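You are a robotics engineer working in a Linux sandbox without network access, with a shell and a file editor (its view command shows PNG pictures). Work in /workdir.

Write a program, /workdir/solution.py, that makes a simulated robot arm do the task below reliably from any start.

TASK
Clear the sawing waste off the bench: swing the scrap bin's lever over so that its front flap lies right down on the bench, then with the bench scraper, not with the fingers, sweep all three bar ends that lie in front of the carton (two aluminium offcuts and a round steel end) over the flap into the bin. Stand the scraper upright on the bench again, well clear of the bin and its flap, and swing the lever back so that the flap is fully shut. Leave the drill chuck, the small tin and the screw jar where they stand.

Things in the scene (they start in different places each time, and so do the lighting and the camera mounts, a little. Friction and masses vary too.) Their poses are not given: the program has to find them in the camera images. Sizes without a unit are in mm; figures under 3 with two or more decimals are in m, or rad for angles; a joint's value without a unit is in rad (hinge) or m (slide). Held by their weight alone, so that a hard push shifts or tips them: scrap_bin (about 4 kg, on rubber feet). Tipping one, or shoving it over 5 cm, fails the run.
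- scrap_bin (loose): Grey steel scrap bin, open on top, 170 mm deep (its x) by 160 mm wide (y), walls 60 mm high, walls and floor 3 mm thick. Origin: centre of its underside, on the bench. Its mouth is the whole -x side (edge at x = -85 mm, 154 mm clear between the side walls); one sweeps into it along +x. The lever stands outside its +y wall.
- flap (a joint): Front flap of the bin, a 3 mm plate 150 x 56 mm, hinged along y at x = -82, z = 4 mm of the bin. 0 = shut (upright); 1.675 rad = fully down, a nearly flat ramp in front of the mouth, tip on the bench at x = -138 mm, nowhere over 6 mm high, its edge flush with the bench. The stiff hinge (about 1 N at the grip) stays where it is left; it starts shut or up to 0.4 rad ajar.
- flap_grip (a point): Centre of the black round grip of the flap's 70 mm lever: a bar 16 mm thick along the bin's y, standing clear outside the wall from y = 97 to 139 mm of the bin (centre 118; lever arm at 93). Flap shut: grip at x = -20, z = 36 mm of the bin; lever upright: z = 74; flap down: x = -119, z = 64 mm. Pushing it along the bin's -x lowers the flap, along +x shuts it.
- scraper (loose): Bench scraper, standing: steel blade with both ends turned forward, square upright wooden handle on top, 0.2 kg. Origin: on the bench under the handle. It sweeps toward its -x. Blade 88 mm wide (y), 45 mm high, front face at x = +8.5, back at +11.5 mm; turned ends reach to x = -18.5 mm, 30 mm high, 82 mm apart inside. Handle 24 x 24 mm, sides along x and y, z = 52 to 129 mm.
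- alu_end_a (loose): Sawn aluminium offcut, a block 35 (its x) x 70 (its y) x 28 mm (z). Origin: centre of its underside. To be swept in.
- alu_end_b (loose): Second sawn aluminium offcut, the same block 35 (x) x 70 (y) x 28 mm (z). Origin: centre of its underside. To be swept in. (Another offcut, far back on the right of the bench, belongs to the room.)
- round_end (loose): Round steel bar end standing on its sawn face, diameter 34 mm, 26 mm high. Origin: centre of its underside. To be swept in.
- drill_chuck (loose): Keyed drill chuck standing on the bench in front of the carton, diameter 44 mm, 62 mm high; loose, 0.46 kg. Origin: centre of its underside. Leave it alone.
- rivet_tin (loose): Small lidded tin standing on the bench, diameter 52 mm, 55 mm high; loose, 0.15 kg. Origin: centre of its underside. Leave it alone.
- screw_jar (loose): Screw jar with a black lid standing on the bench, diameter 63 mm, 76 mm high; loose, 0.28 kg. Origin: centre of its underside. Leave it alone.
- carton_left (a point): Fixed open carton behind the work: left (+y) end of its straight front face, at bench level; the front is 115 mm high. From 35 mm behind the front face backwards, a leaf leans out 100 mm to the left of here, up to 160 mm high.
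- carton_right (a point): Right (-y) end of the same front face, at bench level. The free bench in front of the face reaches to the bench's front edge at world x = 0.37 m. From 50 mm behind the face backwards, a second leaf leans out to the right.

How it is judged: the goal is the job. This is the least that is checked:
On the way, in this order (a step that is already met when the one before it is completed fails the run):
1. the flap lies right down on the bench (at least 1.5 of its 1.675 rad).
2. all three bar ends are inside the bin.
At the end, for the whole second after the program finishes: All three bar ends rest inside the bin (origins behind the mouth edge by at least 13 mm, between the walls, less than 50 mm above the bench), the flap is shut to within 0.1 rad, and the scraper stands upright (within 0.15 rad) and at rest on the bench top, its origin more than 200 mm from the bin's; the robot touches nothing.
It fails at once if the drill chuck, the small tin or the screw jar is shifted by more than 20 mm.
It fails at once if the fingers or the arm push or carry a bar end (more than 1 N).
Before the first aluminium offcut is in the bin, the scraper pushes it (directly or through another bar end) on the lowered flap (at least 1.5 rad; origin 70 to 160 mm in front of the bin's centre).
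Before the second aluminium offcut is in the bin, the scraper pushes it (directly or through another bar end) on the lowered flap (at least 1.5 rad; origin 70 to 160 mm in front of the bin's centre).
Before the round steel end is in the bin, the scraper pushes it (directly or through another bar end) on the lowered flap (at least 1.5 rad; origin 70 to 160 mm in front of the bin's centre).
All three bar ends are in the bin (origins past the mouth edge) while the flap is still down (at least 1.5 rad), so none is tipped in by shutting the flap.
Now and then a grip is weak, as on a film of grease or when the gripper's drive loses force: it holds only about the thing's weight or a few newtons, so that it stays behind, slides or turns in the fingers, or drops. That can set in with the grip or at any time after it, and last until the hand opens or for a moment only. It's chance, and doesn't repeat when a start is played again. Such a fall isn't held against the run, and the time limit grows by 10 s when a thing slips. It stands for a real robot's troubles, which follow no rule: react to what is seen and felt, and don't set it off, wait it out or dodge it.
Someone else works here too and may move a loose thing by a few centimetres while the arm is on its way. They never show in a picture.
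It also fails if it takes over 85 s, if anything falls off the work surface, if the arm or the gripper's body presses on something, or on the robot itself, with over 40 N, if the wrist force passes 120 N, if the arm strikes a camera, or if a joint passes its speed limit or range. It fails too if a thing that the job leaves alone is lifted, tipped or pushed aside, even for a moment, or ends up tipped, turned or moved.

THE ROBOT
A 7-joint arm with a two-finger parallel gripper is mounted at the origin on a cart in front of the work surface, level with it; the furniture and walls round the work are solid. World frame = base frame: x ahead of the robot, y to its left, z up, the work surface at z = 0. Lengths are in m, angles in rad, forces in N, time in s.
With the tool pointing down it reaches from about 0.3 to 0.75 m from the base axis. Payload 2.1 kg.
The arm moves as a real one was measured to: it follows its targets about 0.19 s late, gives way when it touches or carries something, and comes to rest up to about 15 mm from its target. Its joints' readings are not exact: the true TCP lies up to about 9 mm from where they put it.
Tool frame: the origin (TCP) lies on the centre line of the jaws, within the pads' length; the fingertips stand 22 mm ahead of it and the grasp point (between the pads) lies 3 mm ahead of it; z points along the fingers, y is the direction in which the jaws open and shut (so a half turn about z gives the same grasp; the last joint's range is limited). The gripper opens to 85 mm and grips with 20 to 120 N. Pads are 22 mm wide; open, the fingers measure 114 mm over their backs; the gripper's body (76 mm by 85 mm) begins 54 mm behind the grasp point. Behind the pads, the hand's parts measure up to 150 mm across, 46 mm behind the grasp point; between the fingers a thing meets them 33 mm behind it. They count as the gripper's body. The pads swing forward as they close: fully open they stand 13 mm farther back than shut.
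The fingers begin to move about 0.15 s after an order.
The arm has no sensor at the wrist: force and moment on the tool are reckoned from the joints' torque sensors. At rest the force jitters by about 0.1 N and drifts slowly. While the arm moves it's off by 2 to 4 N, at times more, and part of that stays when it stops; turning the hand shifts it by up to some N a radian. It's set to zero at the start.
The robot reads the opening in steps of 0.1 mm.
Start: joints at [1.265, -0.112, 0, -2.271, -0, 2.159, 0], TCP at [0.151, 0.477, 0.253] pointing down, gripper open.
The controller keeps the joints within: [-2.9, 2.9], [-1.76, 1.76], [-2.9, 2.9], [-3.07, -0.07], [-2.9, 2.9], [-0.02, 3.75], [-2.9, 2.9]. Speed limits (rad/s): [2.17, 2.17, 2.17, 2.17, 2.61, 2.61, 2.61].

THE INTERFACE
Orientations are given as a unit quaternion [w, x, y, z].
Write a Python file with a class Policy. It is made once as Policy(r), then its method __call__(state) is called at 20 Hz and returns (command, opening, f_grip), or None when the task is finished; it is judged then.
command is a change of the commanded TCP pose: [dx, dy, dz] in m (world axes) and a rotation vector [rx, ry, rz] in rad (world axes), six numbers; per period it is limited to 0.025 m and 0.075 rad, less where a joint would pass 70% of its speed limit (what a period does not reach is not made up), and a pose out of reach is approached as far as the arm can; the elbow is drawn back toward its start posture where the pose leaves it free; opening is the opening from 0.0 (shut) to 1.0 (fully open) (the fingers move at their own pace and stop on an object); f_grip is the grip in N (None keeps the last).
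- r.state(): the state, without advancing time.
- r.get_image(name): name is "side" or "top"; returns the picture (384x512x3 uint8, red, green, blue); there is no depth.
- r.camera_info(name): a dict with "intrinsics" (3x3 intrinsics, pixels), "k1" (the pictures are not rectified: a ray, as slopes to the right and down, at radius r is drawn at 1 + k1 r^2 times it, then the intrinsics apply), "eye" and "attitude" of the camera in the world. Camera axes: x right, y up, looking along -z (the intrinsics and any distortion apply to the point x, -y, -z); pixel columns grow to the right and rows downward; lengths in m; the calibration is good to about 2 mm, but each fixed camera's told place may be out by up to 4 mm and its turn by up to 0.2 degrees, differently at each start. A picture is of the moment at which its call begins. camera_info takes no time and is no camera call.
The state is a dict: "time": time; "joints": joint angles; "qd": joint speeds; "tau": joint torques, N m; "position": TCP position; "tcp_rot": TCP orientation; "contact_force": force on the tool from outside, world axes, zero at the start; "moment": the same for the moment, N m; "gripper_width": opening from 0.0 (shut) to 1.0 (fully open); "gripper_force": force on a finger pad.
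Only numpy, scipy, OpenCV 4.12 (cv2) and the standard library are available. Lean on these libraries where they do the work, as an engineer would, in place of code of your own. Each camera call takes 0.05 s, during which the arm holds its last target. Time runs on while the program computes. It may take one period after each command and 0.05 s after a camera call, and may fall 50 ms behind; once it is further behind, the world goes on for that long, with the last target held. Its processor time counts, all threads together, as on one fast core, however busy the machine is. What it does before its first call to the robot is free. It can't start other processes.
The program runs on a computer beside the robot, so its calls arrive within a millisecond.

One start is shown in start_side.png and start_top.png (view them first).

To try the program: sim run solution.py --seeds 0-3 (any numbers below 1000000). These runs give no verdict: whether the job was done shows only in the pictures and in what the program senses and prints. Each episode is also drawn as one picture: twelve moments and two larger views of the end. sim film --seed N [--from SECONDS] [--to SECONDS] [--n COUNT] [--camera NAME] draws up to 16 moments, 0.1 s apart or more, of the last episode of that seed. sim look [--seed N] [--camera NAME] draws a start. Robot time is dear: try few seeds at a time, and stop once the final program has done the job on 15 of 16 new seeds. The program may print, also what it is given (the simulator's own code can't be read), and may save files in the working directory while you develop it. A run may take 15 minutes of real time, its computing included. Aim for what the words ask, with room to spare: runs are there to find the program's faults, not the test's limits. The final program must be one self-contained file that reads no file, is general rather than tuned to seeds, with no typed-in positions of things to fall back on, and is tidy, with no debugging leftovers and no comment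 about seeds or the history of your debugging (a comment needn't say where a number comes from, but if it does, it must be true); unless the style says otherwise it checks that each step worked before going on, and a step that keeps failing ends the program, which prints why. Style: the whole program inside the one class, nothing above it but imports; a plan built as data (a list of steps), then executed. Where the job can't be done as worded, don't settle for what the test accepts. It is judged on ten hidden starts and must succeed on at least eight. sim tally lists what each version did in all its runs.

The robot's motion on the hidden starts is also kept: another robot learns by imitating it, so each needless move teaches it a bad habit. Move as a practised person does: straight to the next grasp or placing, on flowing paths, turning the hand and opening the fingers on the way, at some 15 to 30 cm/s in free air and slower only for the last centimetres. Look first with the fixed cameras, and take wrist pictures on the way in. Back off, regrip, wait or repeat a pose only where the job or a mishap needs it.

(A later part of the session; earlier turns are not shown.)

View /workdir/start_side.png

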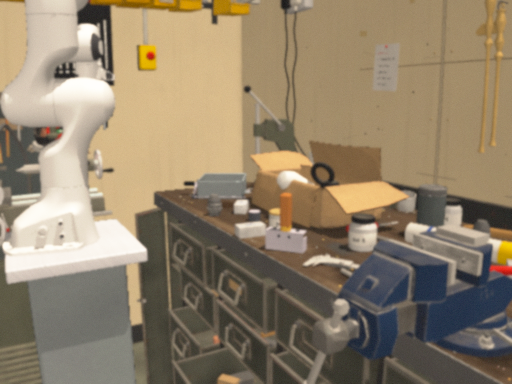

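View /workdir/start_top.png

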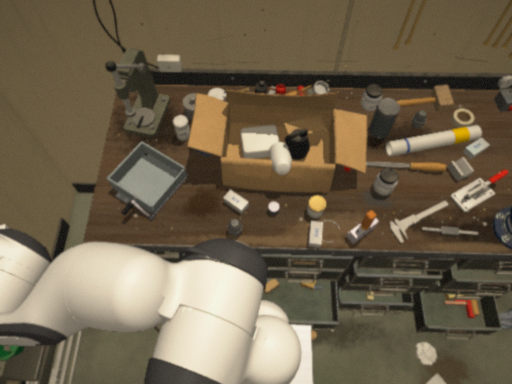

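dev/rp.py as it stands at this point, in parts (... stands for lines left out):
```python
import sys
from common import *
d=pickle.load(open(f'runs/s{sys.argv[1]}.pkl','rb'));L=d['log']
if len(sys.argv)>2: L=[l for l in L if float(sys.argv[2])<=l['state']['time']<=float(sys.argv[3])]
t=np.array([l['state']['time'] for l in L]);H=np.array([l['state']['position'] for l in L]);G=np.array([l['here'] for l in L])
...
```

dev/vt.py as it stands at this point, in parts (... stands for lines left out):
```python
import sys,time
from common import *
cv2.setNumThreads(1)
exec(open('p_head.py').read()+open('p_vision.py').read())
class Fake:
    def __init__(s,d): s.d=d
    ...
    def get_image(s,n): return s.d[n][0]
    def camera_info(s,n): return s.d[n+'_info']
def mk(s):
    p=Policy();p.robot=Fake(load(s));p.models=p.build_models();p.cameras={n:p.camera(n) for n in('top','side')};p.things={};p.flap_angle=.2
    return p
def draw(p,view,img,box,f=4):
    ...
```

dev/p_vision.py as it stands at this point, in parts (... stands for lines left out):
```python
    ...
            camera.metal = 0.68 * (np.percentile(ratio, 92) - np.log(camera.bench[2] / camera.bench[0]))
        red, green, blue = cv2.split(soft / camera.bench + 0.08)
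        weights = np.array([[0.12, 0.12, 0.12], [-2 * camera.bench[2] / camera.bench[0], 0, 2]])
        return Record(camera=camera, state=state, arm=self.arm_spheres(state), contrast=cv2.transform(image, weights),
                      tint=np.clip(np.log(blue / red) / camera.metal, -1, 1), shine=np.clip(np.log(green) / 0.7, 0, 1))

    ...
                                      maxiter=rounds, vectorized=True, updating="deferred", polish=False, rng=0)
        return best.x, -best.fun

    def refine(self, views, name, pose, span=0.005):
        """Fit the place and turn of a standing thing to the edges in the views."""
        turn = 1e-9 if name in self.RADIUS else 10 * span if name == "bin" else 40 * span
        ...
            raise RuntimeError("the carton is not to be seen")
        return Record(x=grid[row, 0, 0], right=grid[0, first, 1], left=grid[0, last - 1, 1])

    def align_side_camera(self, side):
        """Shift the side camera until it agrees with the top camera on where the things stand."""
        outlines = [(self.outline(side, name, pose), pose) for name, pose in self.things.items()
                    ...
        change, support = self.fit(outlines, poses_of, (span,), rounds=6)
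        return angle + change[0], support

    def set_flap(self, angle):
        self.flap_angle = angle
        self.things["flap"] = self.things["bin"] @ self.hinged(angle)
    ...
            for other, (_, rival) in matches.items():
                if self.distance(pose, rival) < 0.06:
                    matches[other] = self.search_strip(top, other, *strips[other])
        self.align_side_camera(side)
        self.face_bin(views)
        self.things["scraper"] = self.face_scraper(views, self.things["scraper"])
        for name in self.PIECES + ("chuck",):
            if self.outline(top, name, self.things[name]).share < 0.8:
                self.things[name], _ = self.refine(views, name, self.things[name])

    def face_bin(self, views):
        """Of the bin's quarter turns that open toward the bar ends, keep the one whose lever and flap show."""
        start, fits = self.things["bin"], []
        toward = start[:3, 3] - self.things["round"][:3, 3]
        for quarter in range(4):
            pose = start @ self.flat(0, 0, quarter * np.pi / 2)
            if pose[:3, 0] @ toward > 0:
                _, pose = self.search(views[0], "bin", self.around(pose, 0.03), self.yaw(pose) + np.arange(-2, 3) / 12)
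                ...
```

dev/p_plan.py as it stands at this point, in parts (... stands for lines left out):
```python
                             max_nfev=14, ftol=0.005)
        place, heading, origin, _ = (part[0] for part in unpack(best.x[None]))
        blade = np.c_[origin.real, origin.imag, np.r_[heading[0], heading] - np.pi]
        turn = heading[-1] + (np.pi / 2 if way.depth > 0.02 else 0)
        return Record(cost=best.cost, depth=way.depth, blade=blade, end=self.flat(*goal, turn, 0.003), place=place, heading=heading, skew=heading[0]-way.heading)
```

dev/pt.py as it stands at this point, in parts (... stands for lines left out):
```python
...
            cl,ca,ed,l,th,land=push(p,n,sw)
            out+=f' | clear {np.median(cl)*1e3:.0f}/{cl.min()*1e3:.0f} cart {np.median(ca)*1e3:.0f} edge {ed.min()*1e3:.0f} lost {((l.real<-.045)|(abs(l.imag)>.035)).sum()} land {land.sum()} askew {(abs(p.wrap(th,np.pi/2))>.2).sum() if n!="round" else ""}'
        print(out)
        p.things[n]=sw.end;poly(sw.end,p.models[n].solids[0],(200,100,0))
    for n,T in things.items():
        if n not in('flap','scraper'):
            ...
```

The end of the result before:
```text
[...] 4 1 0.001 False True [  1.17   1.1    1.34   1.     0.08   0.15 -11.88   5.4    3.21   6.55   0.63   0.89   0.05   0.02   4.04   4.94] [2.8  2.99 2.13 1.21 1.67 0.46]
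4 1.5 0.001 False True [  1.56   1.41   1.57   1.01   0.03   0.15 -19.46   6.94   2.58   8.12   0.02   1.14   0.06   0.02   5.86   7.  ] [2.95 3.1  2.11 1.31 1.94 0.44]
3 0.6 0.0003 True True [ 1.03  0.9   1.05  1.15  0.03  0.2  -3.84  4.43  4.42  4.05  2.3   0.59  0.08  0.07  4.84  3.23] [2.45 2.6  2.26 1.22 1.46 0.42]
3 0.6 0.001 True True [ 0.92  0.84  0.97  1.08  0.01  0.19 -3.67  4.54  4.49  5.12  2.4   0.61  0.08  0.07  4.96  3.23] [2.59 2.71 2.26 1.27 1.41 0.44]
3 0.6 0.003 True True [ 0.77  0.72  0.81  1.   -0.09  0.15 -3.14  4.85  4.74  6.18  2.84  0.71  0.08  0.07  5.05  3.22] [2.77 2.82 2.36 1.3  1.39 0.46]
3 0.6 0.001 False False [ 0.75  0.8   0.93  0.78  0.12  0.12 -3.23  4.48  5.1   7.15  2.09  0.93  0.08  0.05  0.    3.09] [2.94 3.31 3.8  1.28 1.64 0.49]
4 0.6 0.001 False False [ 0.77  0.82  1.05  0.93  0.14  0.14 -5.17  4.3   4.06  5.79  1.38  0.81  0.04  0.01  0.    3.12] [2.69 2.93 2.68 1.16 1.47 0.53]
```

```bash
cd /workdir/dev; cat > pv.py <<'E'
import sys
from common import *
d=pickle.load(open(f'runs/s{sys.argv[1]}.pkl','rb'));cam=sys.argv[2];ts=[float(x) for x in sys.argv[3:]]
P=[p for p in d['pics'] if p[0]==cam];ims=[]
for t in ts:
    p=min(P,key=lambda p:abs(p[1]['time']-t));im=p[2][10:150,20:330] if cam=='top' else p[2][10:160,80:330]
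    o=cv2.resize(im,None,fx=2 if cam=='top' else 2.5,fy=2 if cam=='top' else 2.5,interpolation=cv2.INTER_CUBIC);cv2.putText(o,'%.1f'%p[1]['time'],(5,20),0,.6,(255,255,0),2);ims.append(o)
while len(ims)%3: ims.append(ims[0]*0)
save('z1' if cam=='top' else 'z2',np.vstack([np.hstack(ims[i:i+3]) for i in range(0,len(ims),3)]))
E
python3 pv.py 6 top 7.5 8.5 9.5 11 20.5 21.3 28.5 29.3 36.8 37.6 38.6 50; python3 pv.py 6 side 3.8 6.9 11.6 14.5 16 17 21.7 29.6 33 37.6 39 50
```

View /workdir/pics/z1.png

View /workdir/pics/z2.png

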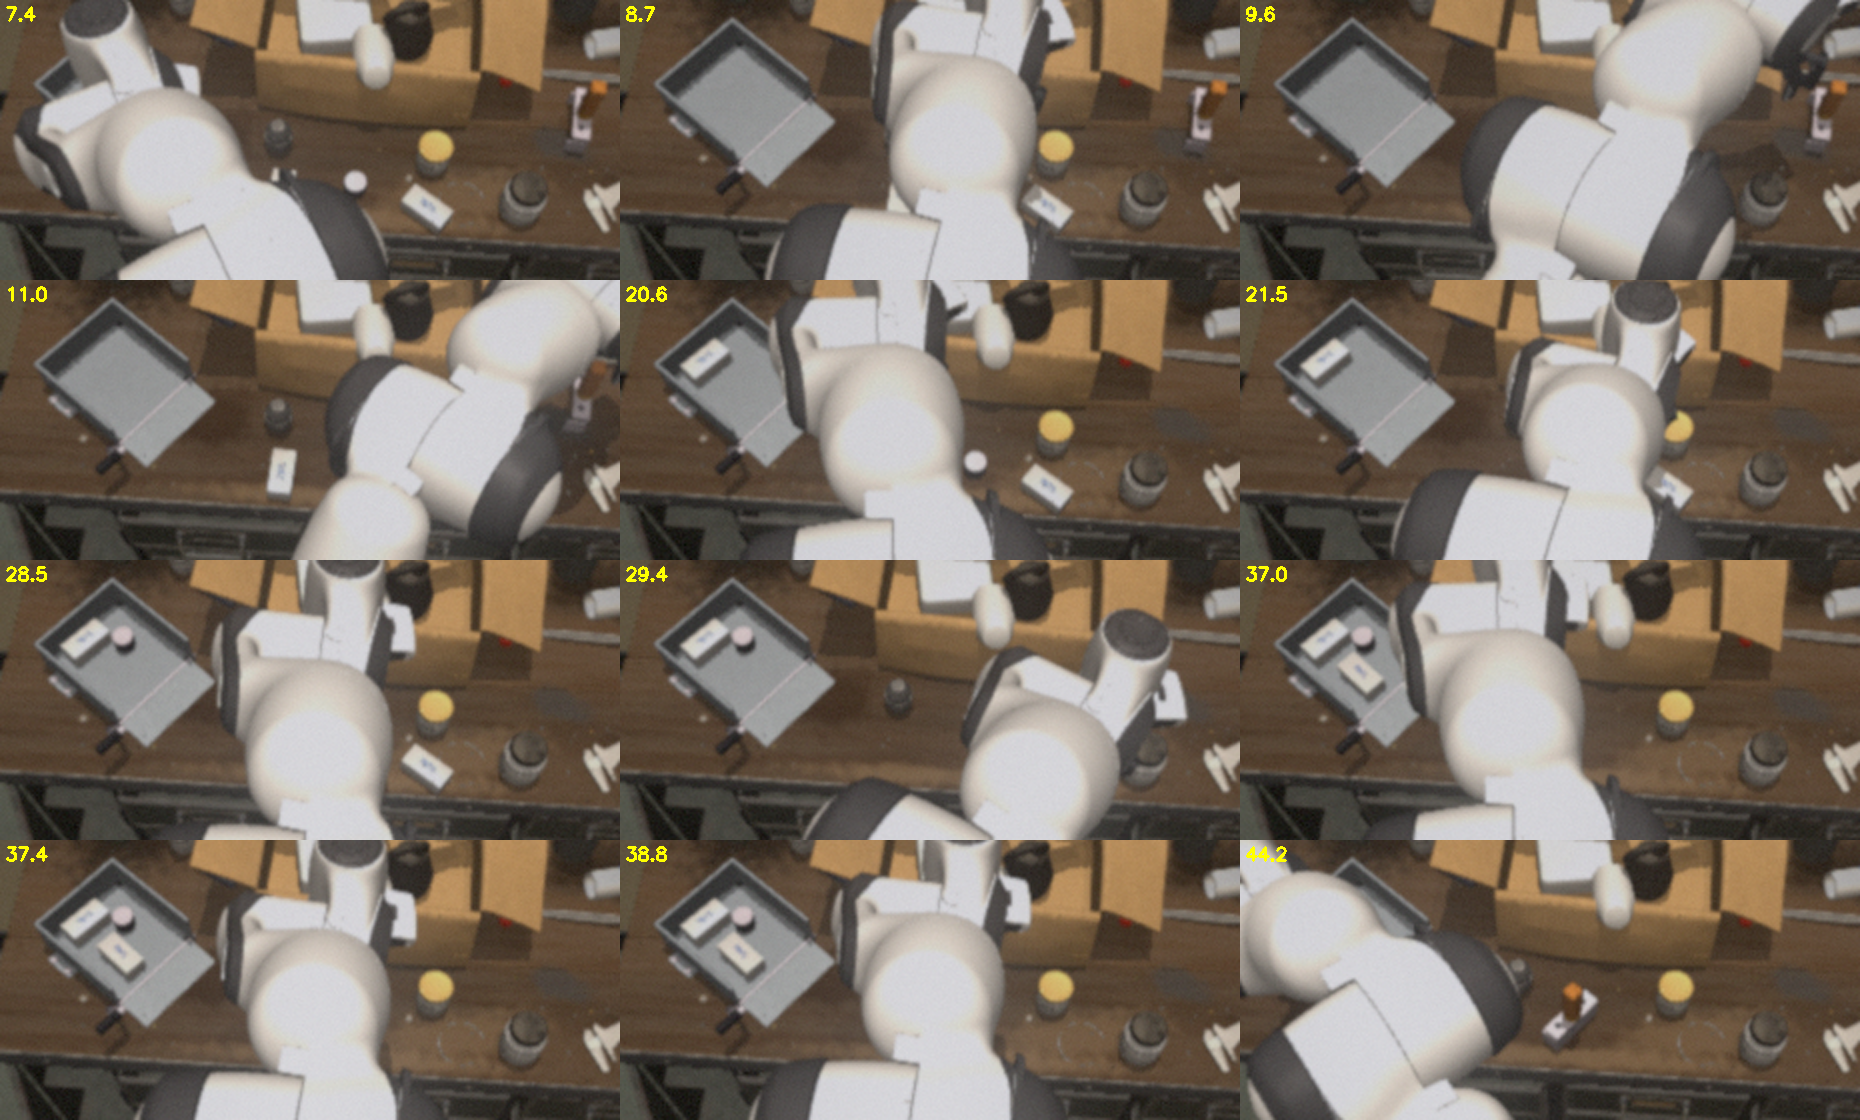

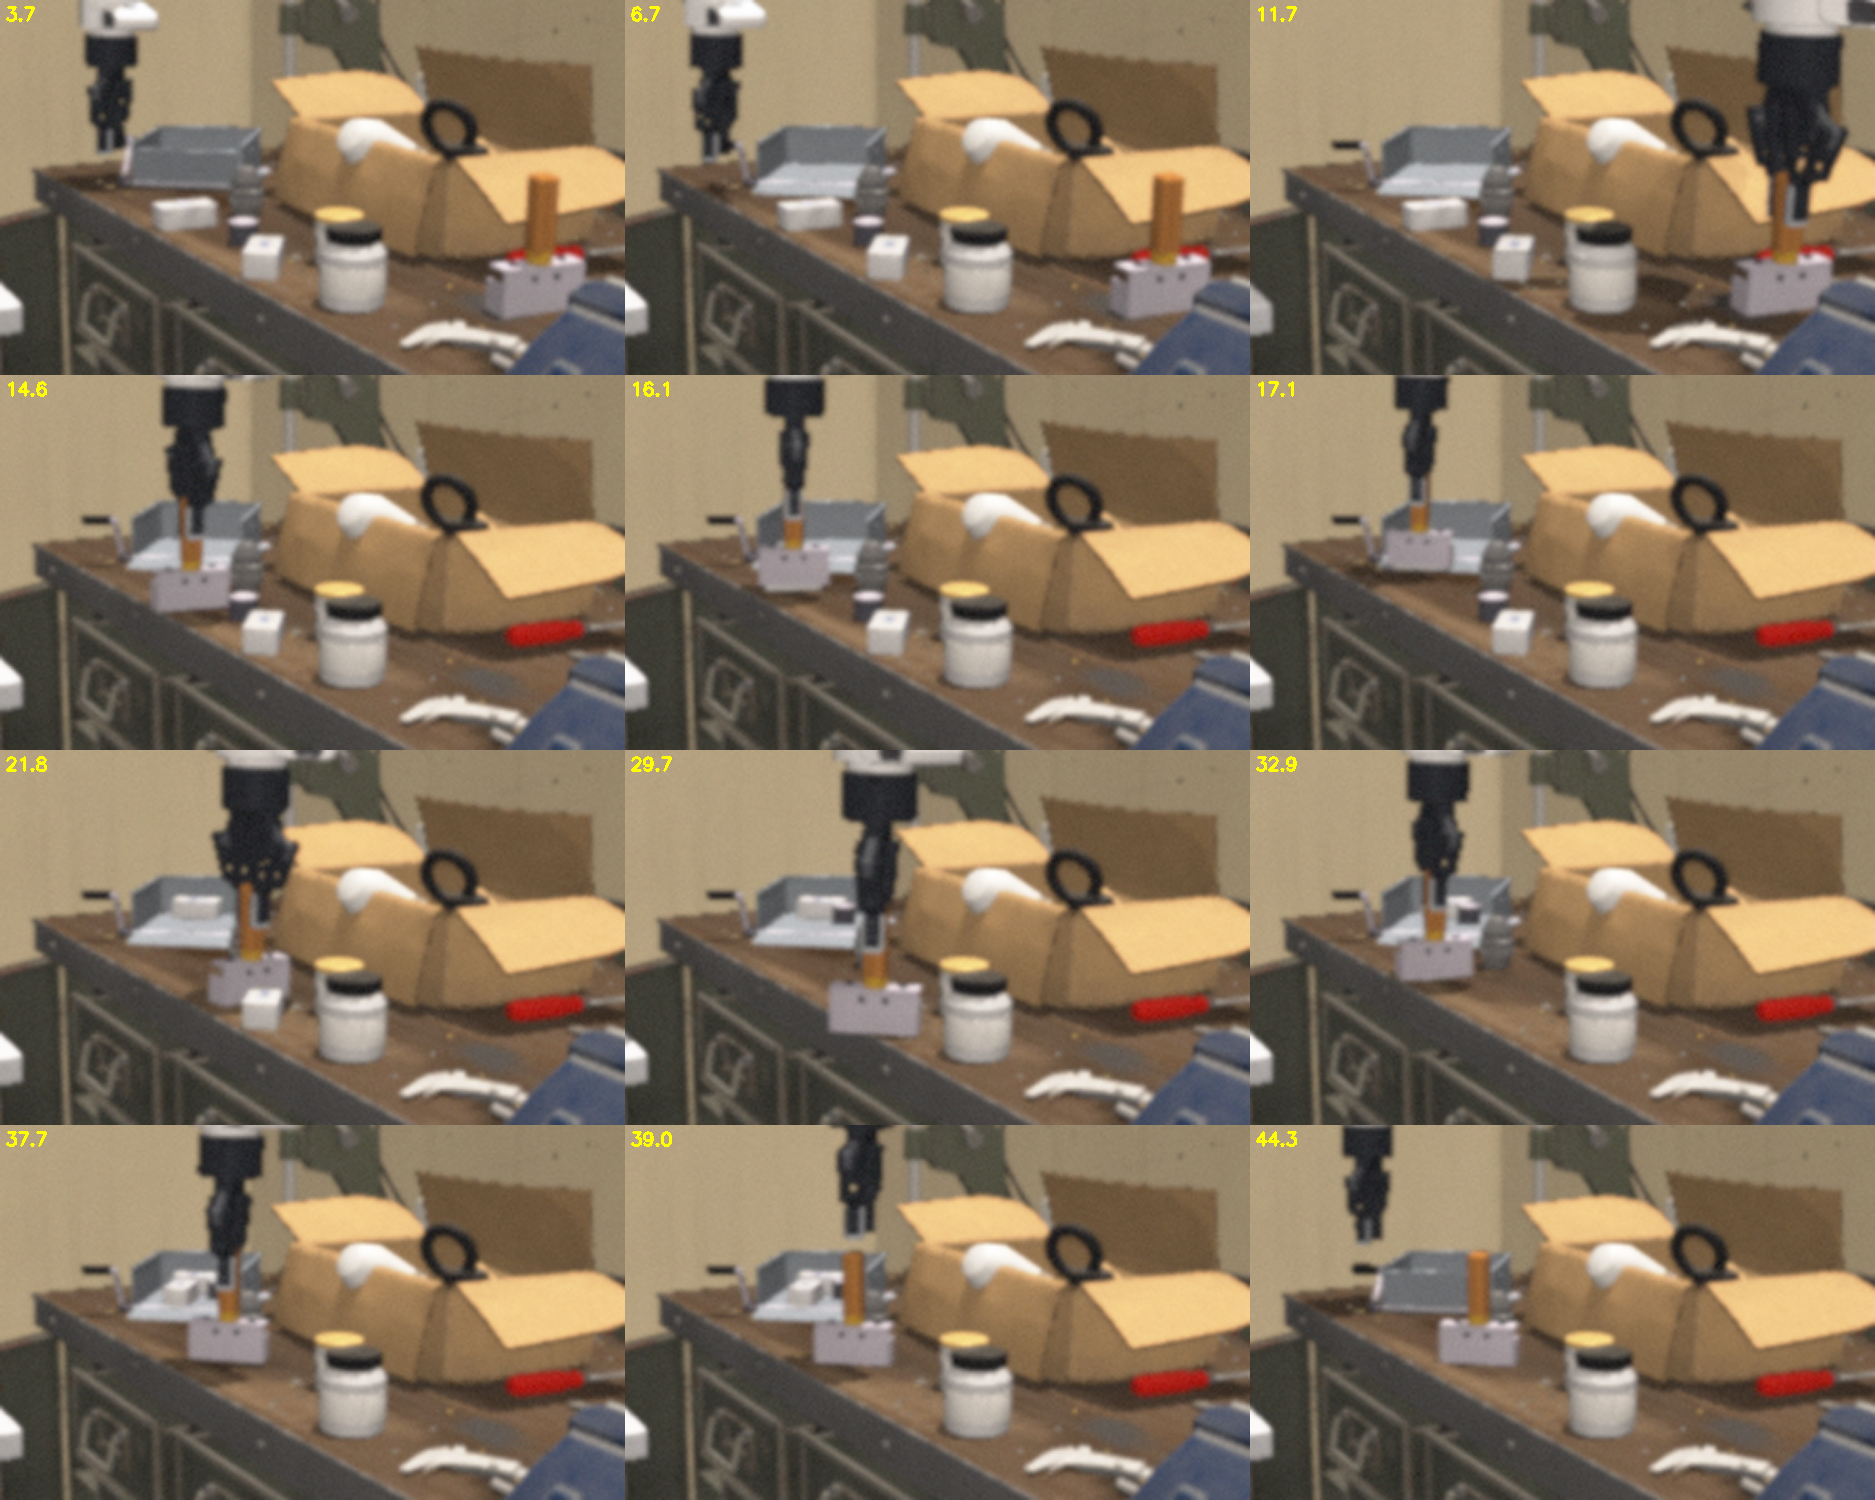

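```bash
cd /workdir/dev; python3 - <<'E'
from ed import F
f=F('p_main.py')
f.between("    LAG = 0.18","    JOINT_SPEED",'''    # The arm's response, fitted to logged free motion: delay, spring rates, dry and viscous joint friction.
    LAG = 0.205
    HAND_SPRING = np.diag([225.0] * 3 + [4.5] * 3)
    JOINT_SPRING = np.diag([40.0, 30, 50, 25, 35, 25, 10])
    JOINT_STICK = np.array([0.48, 0.63, 0.48, 0.73, 0.85, 0.13, 0.16])
    JOINT_DRAG = np.array([0.2, 4.2, 0.2, 4.4, 4.5, 2.2, 0.67])
''')
f.between("        self.things, self.support","        self.state = r.state()",'''        self.things, self.support, self.views, self.scores = {}, {}, {}, {}
        self.flap_angle = 0.2
        self.holding, self.slipped, self.mislaid = False, False, False
        self.busy, self.news, self.unchecked = False, set(), set()
        self.offset, self.doubt, self.depth = np.zeros(4), np.zeros((4, 4)), 0.0
        self.opening, self.grip_force = 1.0, 20.0

''')
f.between('        if self.holding and self.width() < 0.019',"        try:",'''        if self.things:
            next(self.watcher)
        now = self.robot.state()
        self.period, self.state = np.clip(now["time"] - self.state["time"], 0.05, 0.1), now
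        self.feel_grip()
''')
f.rep("lambda: swept() or self.holding, self.take_scraper","lambda: swept() or self.gripped(), self.take_scraper")
f.rep("        self.survey()\n","        self.survey()\n        self.state = self.robot.state()\n        yield\n")
f.between("    def lever_goal","    # ------------------------------------------------------------------ moves",'''    def lever_goal(self, angle):
        """Hand goal(s) with the lever's grip between the pads at the flap angle(s), jaws along the bin."""
        place = (self.things["bin"] @ self.hinged(angle) @ np.r_[self.GRIP, 1])[..., :3]
        return self.goals(place, self.yaw(self.things["bin"]) - np.pi)

    def swing_flap(self, end):
        """Take the lever's grip loosely, so that it can roll between the pads, and lead it along
        its arc until the flap is felt to meet its stop."""
        if self.holding:
            yield from self.park_scraper()
            return
        arc = self.lever_goal(np.linspace(self.flap_angle, end, 40))
        if not (yield from self.reach(arc[0], 0.05, 0.05, {"bin"} if end else {"bin", "scraper", *self.PIECES})):
            return
        self.busy, self.opening = True, 0.019 / 0.085
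        yield from self.wait(0.15)
        yield from self.follow(arc[:24], 0.1, ease=False, flow=0.09)
        rest = self.force()
        yield from self.follow(arc[24:], 0.09, ease=False)
        push = self.things["bin"][:3, :3] @ [-0.85 if end else 0.85, 0, -0.52]
        self.pressing = True
        yield from self.follow([arc[-1] + np.r_[0.026 * push, 0, 0, 0]], 0.045,
                               lambda: (rest - self.force()) @ push > 6 and (self.here() - arc[-1, :3]) @ push > -0.012)
        yield from self.wait(0.3, lambda: (rest - self.force()) @ push > 7)
        self.note("lever", (rest - self.force()) @ push, self.things["bin"][:3, :3].T @ (self.here() - arc[-1, :3]) * 1000)
        self.set_flap(end)
        self.goal[:3], self.opening = self.here() - 0.002 * push, 0.05 / 0.085
        yield from self.wait(0.15)
        yield from self.follow([self.goal + [0, 0, 0.05 if end else 0.085, 0, 0, 0]], 0.16, ease=False,
                               flow=0.15 if end else 0.05)
        self.busy = self.pressing = False
        self.unchecked.add("flap")
        if not end:
            yield from self.wait(1.5, lambda: "flap" not in self.unchecked)

    def take_scraper(self):
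        """Grip the handle by its front and back, so that the pads take the push of sweeping."""
        if self.holding:
            yield from self.set_down(self.roomy_spot(0.0))
        if self.mislaid:
            yield from self.find_scraper()
            if self.mislaid:
                return
        pose = self.things["scraper"]
        handle = self.goals(pose[:3, 3] + [0, 0, self.GRASP_HEIGHT], self.yaw(pose))
        if (yield from self.reach(handle, 0.055, 0.068, {"scraper", "flap"})):
            yield from self.grip(pose)

    def grip(self, pose):
        """Shut the fingers on the handle of the scraper that stands at the pose."""
        self.opening, self.grip_force, self.busy = 0.0, self.GRIP_FORCE, True
        yield from self.wait(1.0, lambda: self.state["gripper_force"] > 0.8 * self.GRIP_FORCE or self.width() < 0.015)
        self.busy = False
        self.note("closed", self.width(), self.state["gripper_force"], (self.here() - self.goal[:3]) * 1000)
        if abs(self.width() - 0.024) > 0.003:
            self.mislaid = True
            return
        before = self.offset
        self.doubt = np.diag([0.0045, 0.0045, 0.001, 0.02]) ** 2
        self.correct(np.r_[pose[:3, 1], 1][None], [pose[:3, 1] @ (pose[:3, 3] - self.here())], 0.001)
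        self.set_depth(self.here()[2] - pose[2, 3])
        self.goal[:3] += self.offset[:3] - before[:3] + self.offset[3] * pose[:3, 1]
        self.holding, self.slipped, self.tracked, self.rested, self.unseen = True, False, pose, pose, 0

    def find_scraper(self):
        """Look for a scraper that got away: from the side, else from above with the arm swung aside."""
        self.opening = 0.068 / 0.085
        self.goal[:3] = self.here()
        yield from self.follow([np.r_[self.goal[:2], max(self.goal[2], 0.165), self.goal[3:]]], 0.2)
        yield from self.wait(0.2)
        view = self.look("side")
        pose, support = max((self.scan(view, "scraper", guess, 0.035) for guess in (self.things["scraper"], self.rested)),
                            key=lambda fit: fit[1])
        self.note("find", support, pose[:3, 3], self.rested[:3, 3], self.things["scraper"][:3, 3])
        if support < 0.8 * self.support["side", "scraper"]:
            aside = self.goal[1] + (0.32 if self.goal[1] < 0.1 else -0.32)
            yield from self.follow(self.rounded([self.goal, self.goal + [0, 0, 0.03, 0, 0, 0],
                                                 self.goals([0.44, aside, 0.2], -np.pi / 2)], 0.02), self.FREE_SPEED)
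            yield from self.wait(0.3)
            views = [self.look("top"), self.look("side")]
            score, pose = self.search_strip(views[0], "scraper", self.goal[1] - 0.6, self.goal[1] + 0.6, 0.06)
            pose = self.face_scraper(views, pose)
            support = self.refine(views, "scraper", pose, 0.002)[1]
            self.note("find top", score, support, pose[:3, 3])
            if support < 1.5:
                return
        self.things["scraper"], self.mislaid = pose, False

    def sweep_in(self, piece):
        """Set the blade down behind a piece and steer it over the flap to its place in the bin."""
        sweep = self.plan_sweep(piece)
        self.note("plan", round(sweep.cost, 1), sweep.depth, np.degrees([sweep.heading[0], sweep.skew]).round())
        inward = self.apply(np.linalg.inv(self.things["bin"]), sweep.blade * [1, 1, 0])[:, 0]
        floors = np.interp(inward, [-0.165, -0.12], [0, 0.003])
        path = self.goals(np.c_[sweep.blade[:, :2], floors + 0.006], sweep.blade[:, 2])
        if not (yield from self.carry(path[0], set(self.things))):
            return
        self.busy = True
        yield from self.wait(0.6, lambda: self.here()[2] < 0.014)
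        run = self.lengths(path)
        speeds = np.interp(run, [0.04, 0.09, run[-1] - 0.08, run[-1]], [0.07, 0.135, 0.135, 0.07])
        done, rest = 0, self.force()
        blocked = self.here()[2] > 0.018
        while not blocked and self.holding:
            if (yield from self.follow(path[done:], speeds[done:], lambda: not self.gripped() or self.jammed(rest))):
                yield from self.wait(0.4, lambda: np.linalg.norm(self.here() - path[-1, :3]) < 0.004)
                done = len(path) - 1
                break
            done = np.argmin(np.linalg.norm(path[:, :2] - self.here()[:2], axis=1))
            blocked = self.gripped()
            if self.holding and self.slipped:
                yield from self.regrip(floors[done])
        self.note("swept", done, blocked, (self.here() - path[-1, :3]) * 1000, self.force() - rest)
        self.busy = False
        if done:
            self.things[piece] = self.flat(*sweep.piece[done - 1], floors[done])
            self.unchecked |= {piece, *filter(self.in_bin, self.PIECES)}
        if self.holding:
            self.rested = self.flat(*self.here()[:2], self.goal[3], floors[done])
            self.goal[:2] = self.here()[:2]
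            back = [0.008 * np.cos(self.goal[3]), 0.008 * np.sin(self.goal[3]), 0.004, 0, 0, 0]
            yield from self.follow([self.goal + back], 0.08, ease=False)

    def jammed(self, rest):
        return np.linalg.norm((self.force() - rest)[:2]) > 12 and np.linalg.norm(self.miss[:2]) > 0.006

    def regrip(self, floor):
        """Take a fresh grip on a scraper that has slid down onto the bench."""
        self.goal[:2] = self.here()[:2]
        yield from self.wait(0.3)
        self.release(floor)
        self.goal[2] = floor + self.GRASP_HEIGHT
        yield from self.wait(0.6)
        yield from self.grip(self.things["scraper"])
        self.busy = True

    def scraper_parked(self):
        return not (self.holding or self.mislaid) and self.distance(self.things["scraper"], self.things["bin"]) > 0.25

    def park_scraper(self):
        """Stand the scraper well clear of the bin and lift the hand off it."""
        if not self.gripped():
            yield from self.take_scraper()
        if self.gripped() and (yield from self.set_down(self.roomy_spot(0.32), set(self.PIECES))):
            yield from self.follow([self.goal + [0, 0, 0.04, 0, 0, 0]], 0.16, ease=False, flow=0.15)
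            self.unchecked.add("scraper")

    def roomy_spot(self, from_bin):
        """The nearest place with room for the scraper that is at least so far from the bin."""
        spots = self.bench_grid(0.01).reshape(-1, 3)[:, :2]
        room = np.minimum(spots[:, 0] - self.BENCH_EDGE, self.carton.x - spots[:, 0])
        for x, y, radius, _ in self.standing():
            room = np.minimum(room, np.linalg.norm(spots - [x, y], axis=1) - radius)
        far = np.linalg.norm(spots - self.things["bin"][:2, 3], axis=1) > max(from_bin, 0.17)
        way = np.linalg.norm(spots - self.here()[:2], axis=1)
        return spots[np.argmax(np.minimum(room, 0.075 if from_bin else 0.06) - 0.1 * way + far)]

    def set_down(self, spot, relevant=frozenset()):
        """Lower the scraper at a spot until the bench is felt, and open the fingers."""
        yaw = self.goal[3] if self.slipped else (self.goal[3] - np.pi / 2) / 2
        if not (yield from self.carry(self.goals(np.r_[spot, 0.004], yaw), relevant)):
            return False
        self.pressing, rest = True, self.force()
        yield from self.follow([self.goal - [0, 0, 0.01, 0, 0, 0]], 0.04, lambda: (self.force() - rest)[2] > 3)
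        yield from self.wait(0.4, lambda: (self.force() - rest)[2] > 2.5)
        self.note("park", self.force() - rest, self.here())
        self.pressing = False
        if not self.holding:
            return False
        self.release(0.0)
        yield from self.wait(0.4, lambda: self.width() > 0.028)
        return True

''')
f.rep("    FREE_SPEED","    GRIP_FORCE = 70.0\n    FREE_SPEED")
f.rep('''        """Distance along a path, a radian of turn counting as 0.2 m."""
        steps = np.diff(path, axis=0) * [1, 1, 1, 0.2, 0.2, 0.2]
''','''        """Distance along a path, a radian of turn counting as 0.17 m."""
        steps = np.diff(path, axis=0) * [1, 1, 1, 0.17, 0.17, 0.17]
''')
f.between("    def follow(","        times = np.r_",'''    def follow(self, path, speed, halt=lambda: False, ease=True, flow=0.05):
        """Move the goal along a path, slower in bends and, if `ease`, over the last centimetres;
        `flow` is the speed handed on to the next move. False if `halt` cut it short."""
        corners = np.vstack([self.goal, path])
        path = self.rounded(corners, 0)
        run = self.lengths(path)
        limit = np.interp(run, self.lengths(corners)[1:], np.broadcast_to(speed, len(corners) - 1))
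        bend = np.gradient(np.gradient(gaussian_filter1d(path[:, :3], 3, axis=0, mode="nearest"), run, axis=0), run, axis=0)
        bend[:8] = bend[-8:] = 0
        limit = np.minimum(limit, np.sqrt(0.6 / (np.linalg.norm(bend, axis=1) + 1e-6)))
        outward = np.gradient(np.hypot(path[:, 0], path[:, 1]), run)
        limit = np.minimum(limit, 0.16 / (np.abs(outward) + 1e-6))
        if ease:
            limit = np.minimum(limit, 0.05 + 3.0 * (run[-1] - run))
        limit[[0, -1]] = np.minimum(limit[[0, -1]], [self.flow, flow])
        limit = np.sqrt(np.min(limit ** 2 + 2 * 0.45 * np.abs(run - run[:, None]), 1))
        self.flow = 0.05
''')
f.rep('''                return False
        return True

    def wait''','''                return False
        self.flow = flow
        return True

    def wait''').rep("self.period = 0.05","self.period, self.flow, self.miss = 0.05, 0.05, np.zeros(6)")
f.between("        if self.goal[2] < 0.165 and np.linalg","    def standing(",'''        if self.goal[2] < 0.165 and np.linalg.norm((over - self.goal)[:2]) > 0.15:
            corners[1:1] = [np.r_[mix[:2], max(mix[2], 0.175), mix[3:]]
                            for mix in (self.goal + share * (over - self.goal) for share in self.high_between(over))]
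        if not (yield from self.follow(self.rounded(corners, 0.018), self.FREE_SPEED, lambda: self.news & relevant)):
            return False
        yield from self.wait(0.6, lambda: np.linalg.norm(self.here() - grasp[:3]) < 0.006)
        return not self.news & relevant

    def high_between(self, over):
        """Share of the way at which the hand is to be above the scraper's handle."""
        return [0.0 if self.distance(self.frame(self.goal), self.things["scraper"]) < 0.12 else 0.15]

''')
f.rep('''        def halt():
            return not self.holding or self.news & relevant
''','''        firm = self.gripped()

        def halt():
            return not self.holding or firm != self.gripped() or self.news & relevant
''')
f.between("    def lose_scraper","    def correct",'''    def gripped(self):
        return self.holding and not self.slipped

    def feel_grip(self):
        """Notice by the fingers that the scraper is gone, is working loose or is only weakly held."""
        if self.holding and self.width() < 0.019:
            self.note("lost", self.here())
            self.release(0.0)
            self.mislaid = True
        elif self.gripped() and (self.width() > 0.0265 or self.state["gripper_force"] < 0.3 * self.GRIP_FORCE):
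            self.note("weak", self.width(), self.state["gripper_force"])
            self.slipped = True

    def release(self, floor):
        """Open the fingers, taking the scraper to stand under them."""
        pose = self.held_pose(self.state)
        self.things["scraper"] = self.flat(*pose[:2, 3], self.yaw(pose), floor)
        self.goal[:2] -= self.offset[3] * pose[:2, 1]
        self.holding, self.slipped, self.offset[3], self.opening = False, False, 0.0, 0.06 / 0.085
        self.set_depth(0.0)

''')
f.rep("2.2 * self.period * miss","2.4 * self.period * miss")
f.between("        self.stick += ","        self.target = self.moved",'''        self.stick += (np.sign(speeds) - self.stick) * (1 - np.exp(-np.abs(speeds) * self.period / 0.001))
        torque = self.JOINT_STICK * self.stick + self.JOINT_DRAG * speeds + 2.0 * self.holding * jacobian[2]
        lead = jacobian @ np.linalg.solve(jacobian.T @ self.HAND_SPRING @ jacobian + self.JOINT_SPRING, torque)
        steer = self.bias + (0 if self.pressing else 0.25 * miss)
        step = self.difference(self.moved(self.moved(aim, steer) @ untool, lead), self.target)
        step /= max(1, np.linalg.norm(step[:3]) / 0.0248, np.linalg.norm(step[3:]) / 0.074,
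                    np.max(np.abs(inverse @ step) / (0.64 * 0.05 * self.JOINT_SPEED)))
''')
f.between("    def watch(self)",None,'''    def watch(self):
        """Runs beside the plan, a little each period: follows the scraper in the hand and notices changes."""
        while True:
            for name in ("side", "top"):
                if self.busy and (name == "top" or not self.holding):
                    yield
                    continue
                view = self.look(name)
                if self.holding:
                    self.things["scraper"] = self.held_pose(view.state)
                    if name == "side":
                        self.track_scraper(view)
                yield
                if not self.busy:
                    yield from self.review(view)
                yield from self.wait(view.state["time"] + 0.25 - self.state["time"])

    def track_scraper(self, view):
        """Compare the scraper in the side view with where the arm puts it: small differences correct
        the offsets, a large one down the handle or a turn in the fingers means that it has slipped."""
        pose = self.things["scraper"]
        outline = self.outline(view, "scraper", pose)
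        if outline.share < 0.35:
            return
        axes, handle = view.camera.pose[:3, :2].T, self.pose((0, 0, self.depth))
        shift, support = self.fit([outline], lambda u, v: self.pose(np.c_[u, v] @ axes) @ pose, (0.008, 0.008), 8)
        fall, turn = (grid.ravel() for grid in np.meshgrid(np.arange(0, 0.044, 0.002), np.arange(-6, 7) * 0.04))
        tries = (self.pose(shift[0] * axes[0]) @ pose @ handle @ self.pose(turn=np.c_[turn, 0 * turn, 0 * turn])
                 @ self.pose(np.c_[0 * fall, 0 * fall, -self.depth - fall]))
        supports = self.edge_support(outline, tries) / len(outline.points)
        best = np.argmax(supports)
        self.note("track", (shift * 1000).round(1), round(support, 2), round(outline.share, 2), (self.offset * 1000).round(1), fall[best], turn[best], supports[best])
        self.doubt[:3, :3] += np.diag([1, 1, 0.5]) * 0.005 ** 2 * self.distance(pose, self.tracked)
        self.tracked = pose
        if (fall[best] > 0.007 or abs(turn[best]) > 0.1) and supports[best] > max(1.3, 0.97 * support):
            self.note("slid", fall[best], turn[best])
            self.slipped = True
            self.set_depth(self.depth + fall[best])
        elif support > 1.2:
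            self.correct(np.c_[axes, axes @ pose[:3, 1]], shift, 0.002 if support > 1.8 else 0.004)

    def review(self, view):
        """See whether the things still are where they were thought to be."""
        if "flap" in self.unchecked:
            self.check_flap(view)
        for name in ("scraper", *self.PIECES, "bin", *self.GUARDED):
            if self.busy or name == "scraper" and (self.holding or self.mislaid):
                continue
            if name in self.PIECES and (name in self.unchecked or self.in_bin(name)):
                continue
            pose = self.things[name]
            outline = self.outline(view, name, pose)
            if outline.share < 0.55:
                continue
            support, usual = self.support_near(outline, pose), self.support.get((view.name, name))
            self.note("rev", view.name, name, round(outline.share, 2), support, usual)
            if usual and support > 0.75 * usual:
                self.unchecked.discard(name)
                continue
            self.relocate(view, name, outline.share, support, usual)
            yield

    def relocate(self, view, name, share, support, usual):
        """Search round a thing's last place, and report it as news if it is found elsewhere."""
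        old = self.things[name]
        if view.name == "top":
            yaws = None if name in self.RADIUS else self.yaw(old) + np.arange(-3, 4) * (0.1 if name == "bin" else 0.2)
            score, pose = self.search(view, name, self.around(old, 0.06), yaws)
            pose, found = self.refine([view], name, pose, 0.009 if name == "bin" else 0.005)
            good = score > 0.55 and found > 1.1 * support
            if not usual and share > 0.85 and score > 0.55:
                self.support["top", name], good = found, True
        else:
            pose, found = self.scan(view, name, old, 0.05)
            good = found > max(1.4 * support, 0.85 * (usual or 2.5)) and self.distance(pose, old) > 0.008
        self.note("reloc", view.name, name, support, usual, found, good, (pose - old)[:2, 3] * 1000, self.wrap(self.yaw(pose) - self.yaw(old)))
        if good:
            self.things[name] = pose
            if name == "bin":
                self.set_flap(self.flap_angle)
            if self.distance(pose, old) > 0.004 or abs(self.wrap(self.yaw(pose) - self.yaw(old))) > 0.15:
                self.news.add(name)

    def check_flap(self, view):
        """Measure the flap's angle once the hand is off the lever."""
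        if self.outline(view, "flap", self.things["flap"]).share < 0.75 or self.miss[2] > 0.02:
            return
        if np.linalg.norm(self.held_pose(view.state)[:3, 3] - self.lever_goal(self.flap_angle)[:3]) < 0.055:
            return
        if self.flap_angle > 1 and view.name == "side":
            return
        angle, support = max((self.fit_flap([view], self.things["bin"], guess, 0.15)
                              for guess in np.linspace(0.05, 1.6, 7)), key=lambda fit: fit[1])
        self.note("flap", view.name, angle, support)
        self.unchecked.discard("flap")
        if abs(angle - self.flap_angle) > 0.15:
            self.set_flap(angle)
            self.news.add("flap")

''')
f.save()

f=F('p_vision.py')
f.rep("return Record(camera=camera, state=state,","return Record(name=name, camera=camera, state=state,")
f.rep("    def refine(",'''    def support_near(self, outline, pose):
        """Mean edge support at a pose, allowing for a pixel's error."""
        nudges = np.array([(u, v) for u in (-0.002, 0, 0.002) for v in (-0.002, 0, 0.002)])
        poses = self.pose(nudges @ outline.view.camera.pose[:3, :2].T) @ pose
        return self.edge_support(outline, poses).max() / len(outline.points)

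    def scan(self, view, name, pose, span):
        """Search the side view for a thing within +-span of a pose: (pose, support)."""
        outline = self.outline(view, name, pose)
        if len(outline.points) < 10:
            return pose, 0.0
        keep = slice(None, None, len(outline.points) // 45 + 1)
        outline = Record(view=view, points=outline.points[keep], normals=outline.normals[keep], thin=outline.thin[keep])
        sight = pose[:2, 3] - view.camera.pose[:2, 3]
        sight /= np.linalg.norm(sight)
        across, along, turn = (grid.ravel() for grid in np.meshgrid(
            np.arange(-span, span, 0.0028), np.arange(-span, span, 0.009),
            [0] if name in self.RADIUS else np.arange(-2, 3) * (0.08 if name == "bin" else 0.18)))
        places = pose[:2, 3] + np.outer(along, sight) + np.outer(across, [sight[1], -sight[0]])
        poses = self.flat(*places.T, self.yaw(pose) + turn, pose[2, 3])
        best, support = self.refine([view], name, poses[np.argmax(self.edge_support(outline, poses))], 0.006)
        return best, support * (self.outline(view, name, best).share > 0.45)

    def refine(''')
f.between("    def align_side_camera","    def set_flap",'''    def align_side_camera(self, side, names, spans):
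        """Shift and swing the side camera until it agrees with the top camera on where things stand."""
        outlines = [(self.outline(side, name, self.things[name]), self.things[name]) for name in names]
        whole = Record(view=side, points=np.vstack([self.apply(pose, o.points) for o, pose in outlines]),
                       normals=np.vstack([o.normals for o, _ in outlines]),
                       thin=np.concatenate([o.thin for o, _ in outlines]))
        axes, middle = side.camera.pose[:3, :2].T, whole.points.mean(0)

        def poses_of(*change):
            change = np.array(change).T
            return self.pose(change[..., :2] @ axes + middle, change[..., 2:] @ axes) @ self.pose(-middle)

        change, _ = self.fit([whole], poses_of, spans, rounds=12)
        side.camera.pose = np.linalg.inv(poses_of(*change)) @ side.camera.pose

    def fit_flap(self, views, bin_pose, angle, span):
        """The flap's angle within +-span of a guess, and its support."""
        angles = np.clip(angle + np.linspace(-span, span, 21), -0.05, 1.72)
        outlines = [self.outline(view, "flap", bin_pose @ self.hinged(angle)) for view in views]
        support = sum(self.edge_support(o, bin_pose @ self.hinged(angles)) for o in outlines if len(o.points))
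        return angles[np.argmax(support)], np.max(support) / max(sum(len(o.points) for o in outlines), 20)

''')
f.rep("        self.align_side_camera(side)\n",'''        self.align_side_camera(side, self.PIECES + self.GUARDED, (0.016, 0.016, 1e-9, 1e-9))
''')
f.rep('''                self.things[name], _ = self.refine(views, name, self.things[name])
''','''                self.things[name], _ = self.refine(views, name, self.things[name])
        self.align_side_camera(side, self.things, (0.002, 0.002, 0.009, 0.009))
        for view in views:
            for name, pose in self.things.items():
                outline = self.outline(view, name, pose)
                if outline.share > (0.85 if view is top else 0.5):
                    self.support[view.name, name] = self.support_near(outline, pose)
''')
f.save()
f=F('p_plan.py')
f.between("        turn = heading[-1] + (np.pi",None,'''        turn = heading + (np.pi / 2 if way.depth > 0.02 else 0)
        return Record(cost=best.cost, depth=way.depth, blade=blade, piece=np.c_[place.real, place.imag, turn], heading=heading, skew=heading[0]-way.heading)
''').save()
F('pt.py').rep("p.things[n]=sw.end;","sw.end=p.flat(*sw.piece[-1]);p.things[n]=sw.end;").save()
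F('vt.py').rep("p.things={};","p.things={};p.support={};").save()
E
export OMP_NUM_THREADS=1; python3 vt.py | sed 's/np.float[0-9]*//g' | awk '{print $1,$(NF-4),$(NF-3),$(NF-2),$(NF-1),$NF}' | head -12;  ./go.sh 0; python3 rp.py 0
```

View /workdir/pics/z1.png

```text
0 [-2.3 1.9 2. ] 0.56
1 (2.36))] [-10.8 5.6 -1.5] 0.54
2 (2.31))] [-4. 2.5 -0.2] 0.54
3 [ 2.3 -2.2 -3.4] 0.54
4 (2.12))] [-13.1 8.5 2.6] 0.5
5 (2.0))] [-8.4 5.1 -0.1] 0.53
6 [ 1.4 -1.8 -4.2] 0.55
7 (1.9))] [-1.3 0.9 -0.5] 0.54
8 (2.43))] [-5.8 2.8 -1.4] 0.53
9 (2.35))] [-0.3 1.1 2.3] 0.57
10 (2.18))] [-4.2 2.1 -2.1] 0.53
11 (1.78))] [-9.7 4. -7.5] 0.55
seed 0: ran (66.24 s, 0.54 s of it while the program computed)
  peaks (forces smoothed over 0.04 s; joint_speed as a share of its limit): {'wrist_N': 35.0, 'joint_speed': 0.44}
  printed:
    0.66 lower the flap
    5.51 lever 7.449 [-0.417  0.832 -1.455]
    6.06 take the scraper
    7.66 reloc side round 1.589 2.462 1.667 False [36.763  2.672] 0.0
    7.96 flap top 1.705 2.109
    8.26 reloc side block_2 1.66 2.485 1.632 False [-0.2   0.68] -0.024
    8.86 reloc side block_2 1.636 2.485 1.652 False [0.561 1.152] -0.122
    10.26 closed 0.023 68.165 [ 0.068 -0.424 -4.511]
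    10.26 sweep in block_1
    10.26 plan 14.5 0.018 [68. 32.]
    11.56 reloc side block_2 1.661 2.485 1.705 False [1.314 2.41 ] -0.061
    12.16 reloc side block_2 1.659 2.485 1.747 False [1.144 3.446] -0.112
    12.76 reloc side round 1.412 2.462 1.521 False [34.475 -1.418] 0.0
    15.01 slid 0.0 -0.12
    16.51 closed 0.023 68.122 [-1.326 -2.012 -0.892]
    17.56 slid 0.0 -0.12
    19.06 closed 0.023 68.299 [-0.01 -0.43 -1.97]
    22.01 swept 60 False [ 0.137 -2.579 -0.541] [-3.283 -3.144  0.354]
    22.16 sweep in round
    22.16 plan 4.8 0.017 [ 70. -21.]
    22.56 reloc side bin 1.428 2.146 1.465 False [4.011 0.099] 0.037
    23.16 reloc side bin 1.556 2.146 1.599 False [-1.015 -4.486] 0.015
    24.96 reloc side round 1.778 2.462 1.794 False [-1.782 -0.643] -0.0
    28.61 slid 0.0 -0.12
    30.11 closed 0.023 68.463 [-0.141  0.202 -1.182]
    31.51 weak 0.024 17.924
    32.86 closed 0.023 70.519 [ 1.496  0.807 -1.751]
    34.16 swept 60 False [-3.73  -0.183  0.52 ] [-1.963 -3.142  1.897]
    34.36 sweep in block_2
    34.36 plan 8.6 0.018 [88.  4.]
    34.61 reloc side bin 1.599 2.146 1.731 False [-2.462 -4.81 ] 0.069
    37.61 reloc side block_2 1.742 2.485 1.785 False [0.143 2.28 ] -0.095
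    38.21 reloc side block_2 1.699 2.485 1.847 False [0.146 2.102] -0.164
    45.56 swept 60 False [-0.23   0.312 -0.9  ] [-4.557 -6.46  -0.961]
    45.71 stand the scraper clear
    48.66 park [-7.494  3.291 18.277] [ 0.476 -0.019  0.   ]
    49.21 shut the flap
    50.66 reloc top scraper 1.597 2.454 2.337 True [-4.735 -7.417] -0.022
    50.71 shut the flap
    54.06 lever 16.705 [ 9.546 -0.658 -9.532]
    55.31 flap side 1.477 0.858
    55.36 shut the flap
    59.01 lever 30.152 [-17.297  -1.13   20.024]
    59.96 flap side 1.492 0.837
    60.01 shut the flap
    63.46 lever 30.277 [-16.155   0.064  22.32 ]
    64.71 flap side 1.477 0.821
    Giving up: could not shut the flap
    /workdir/dev/runs/r_3954962756.pkl
seed 0 drawn, picture: /workdir/pics/film_36_0.png
1 run
```

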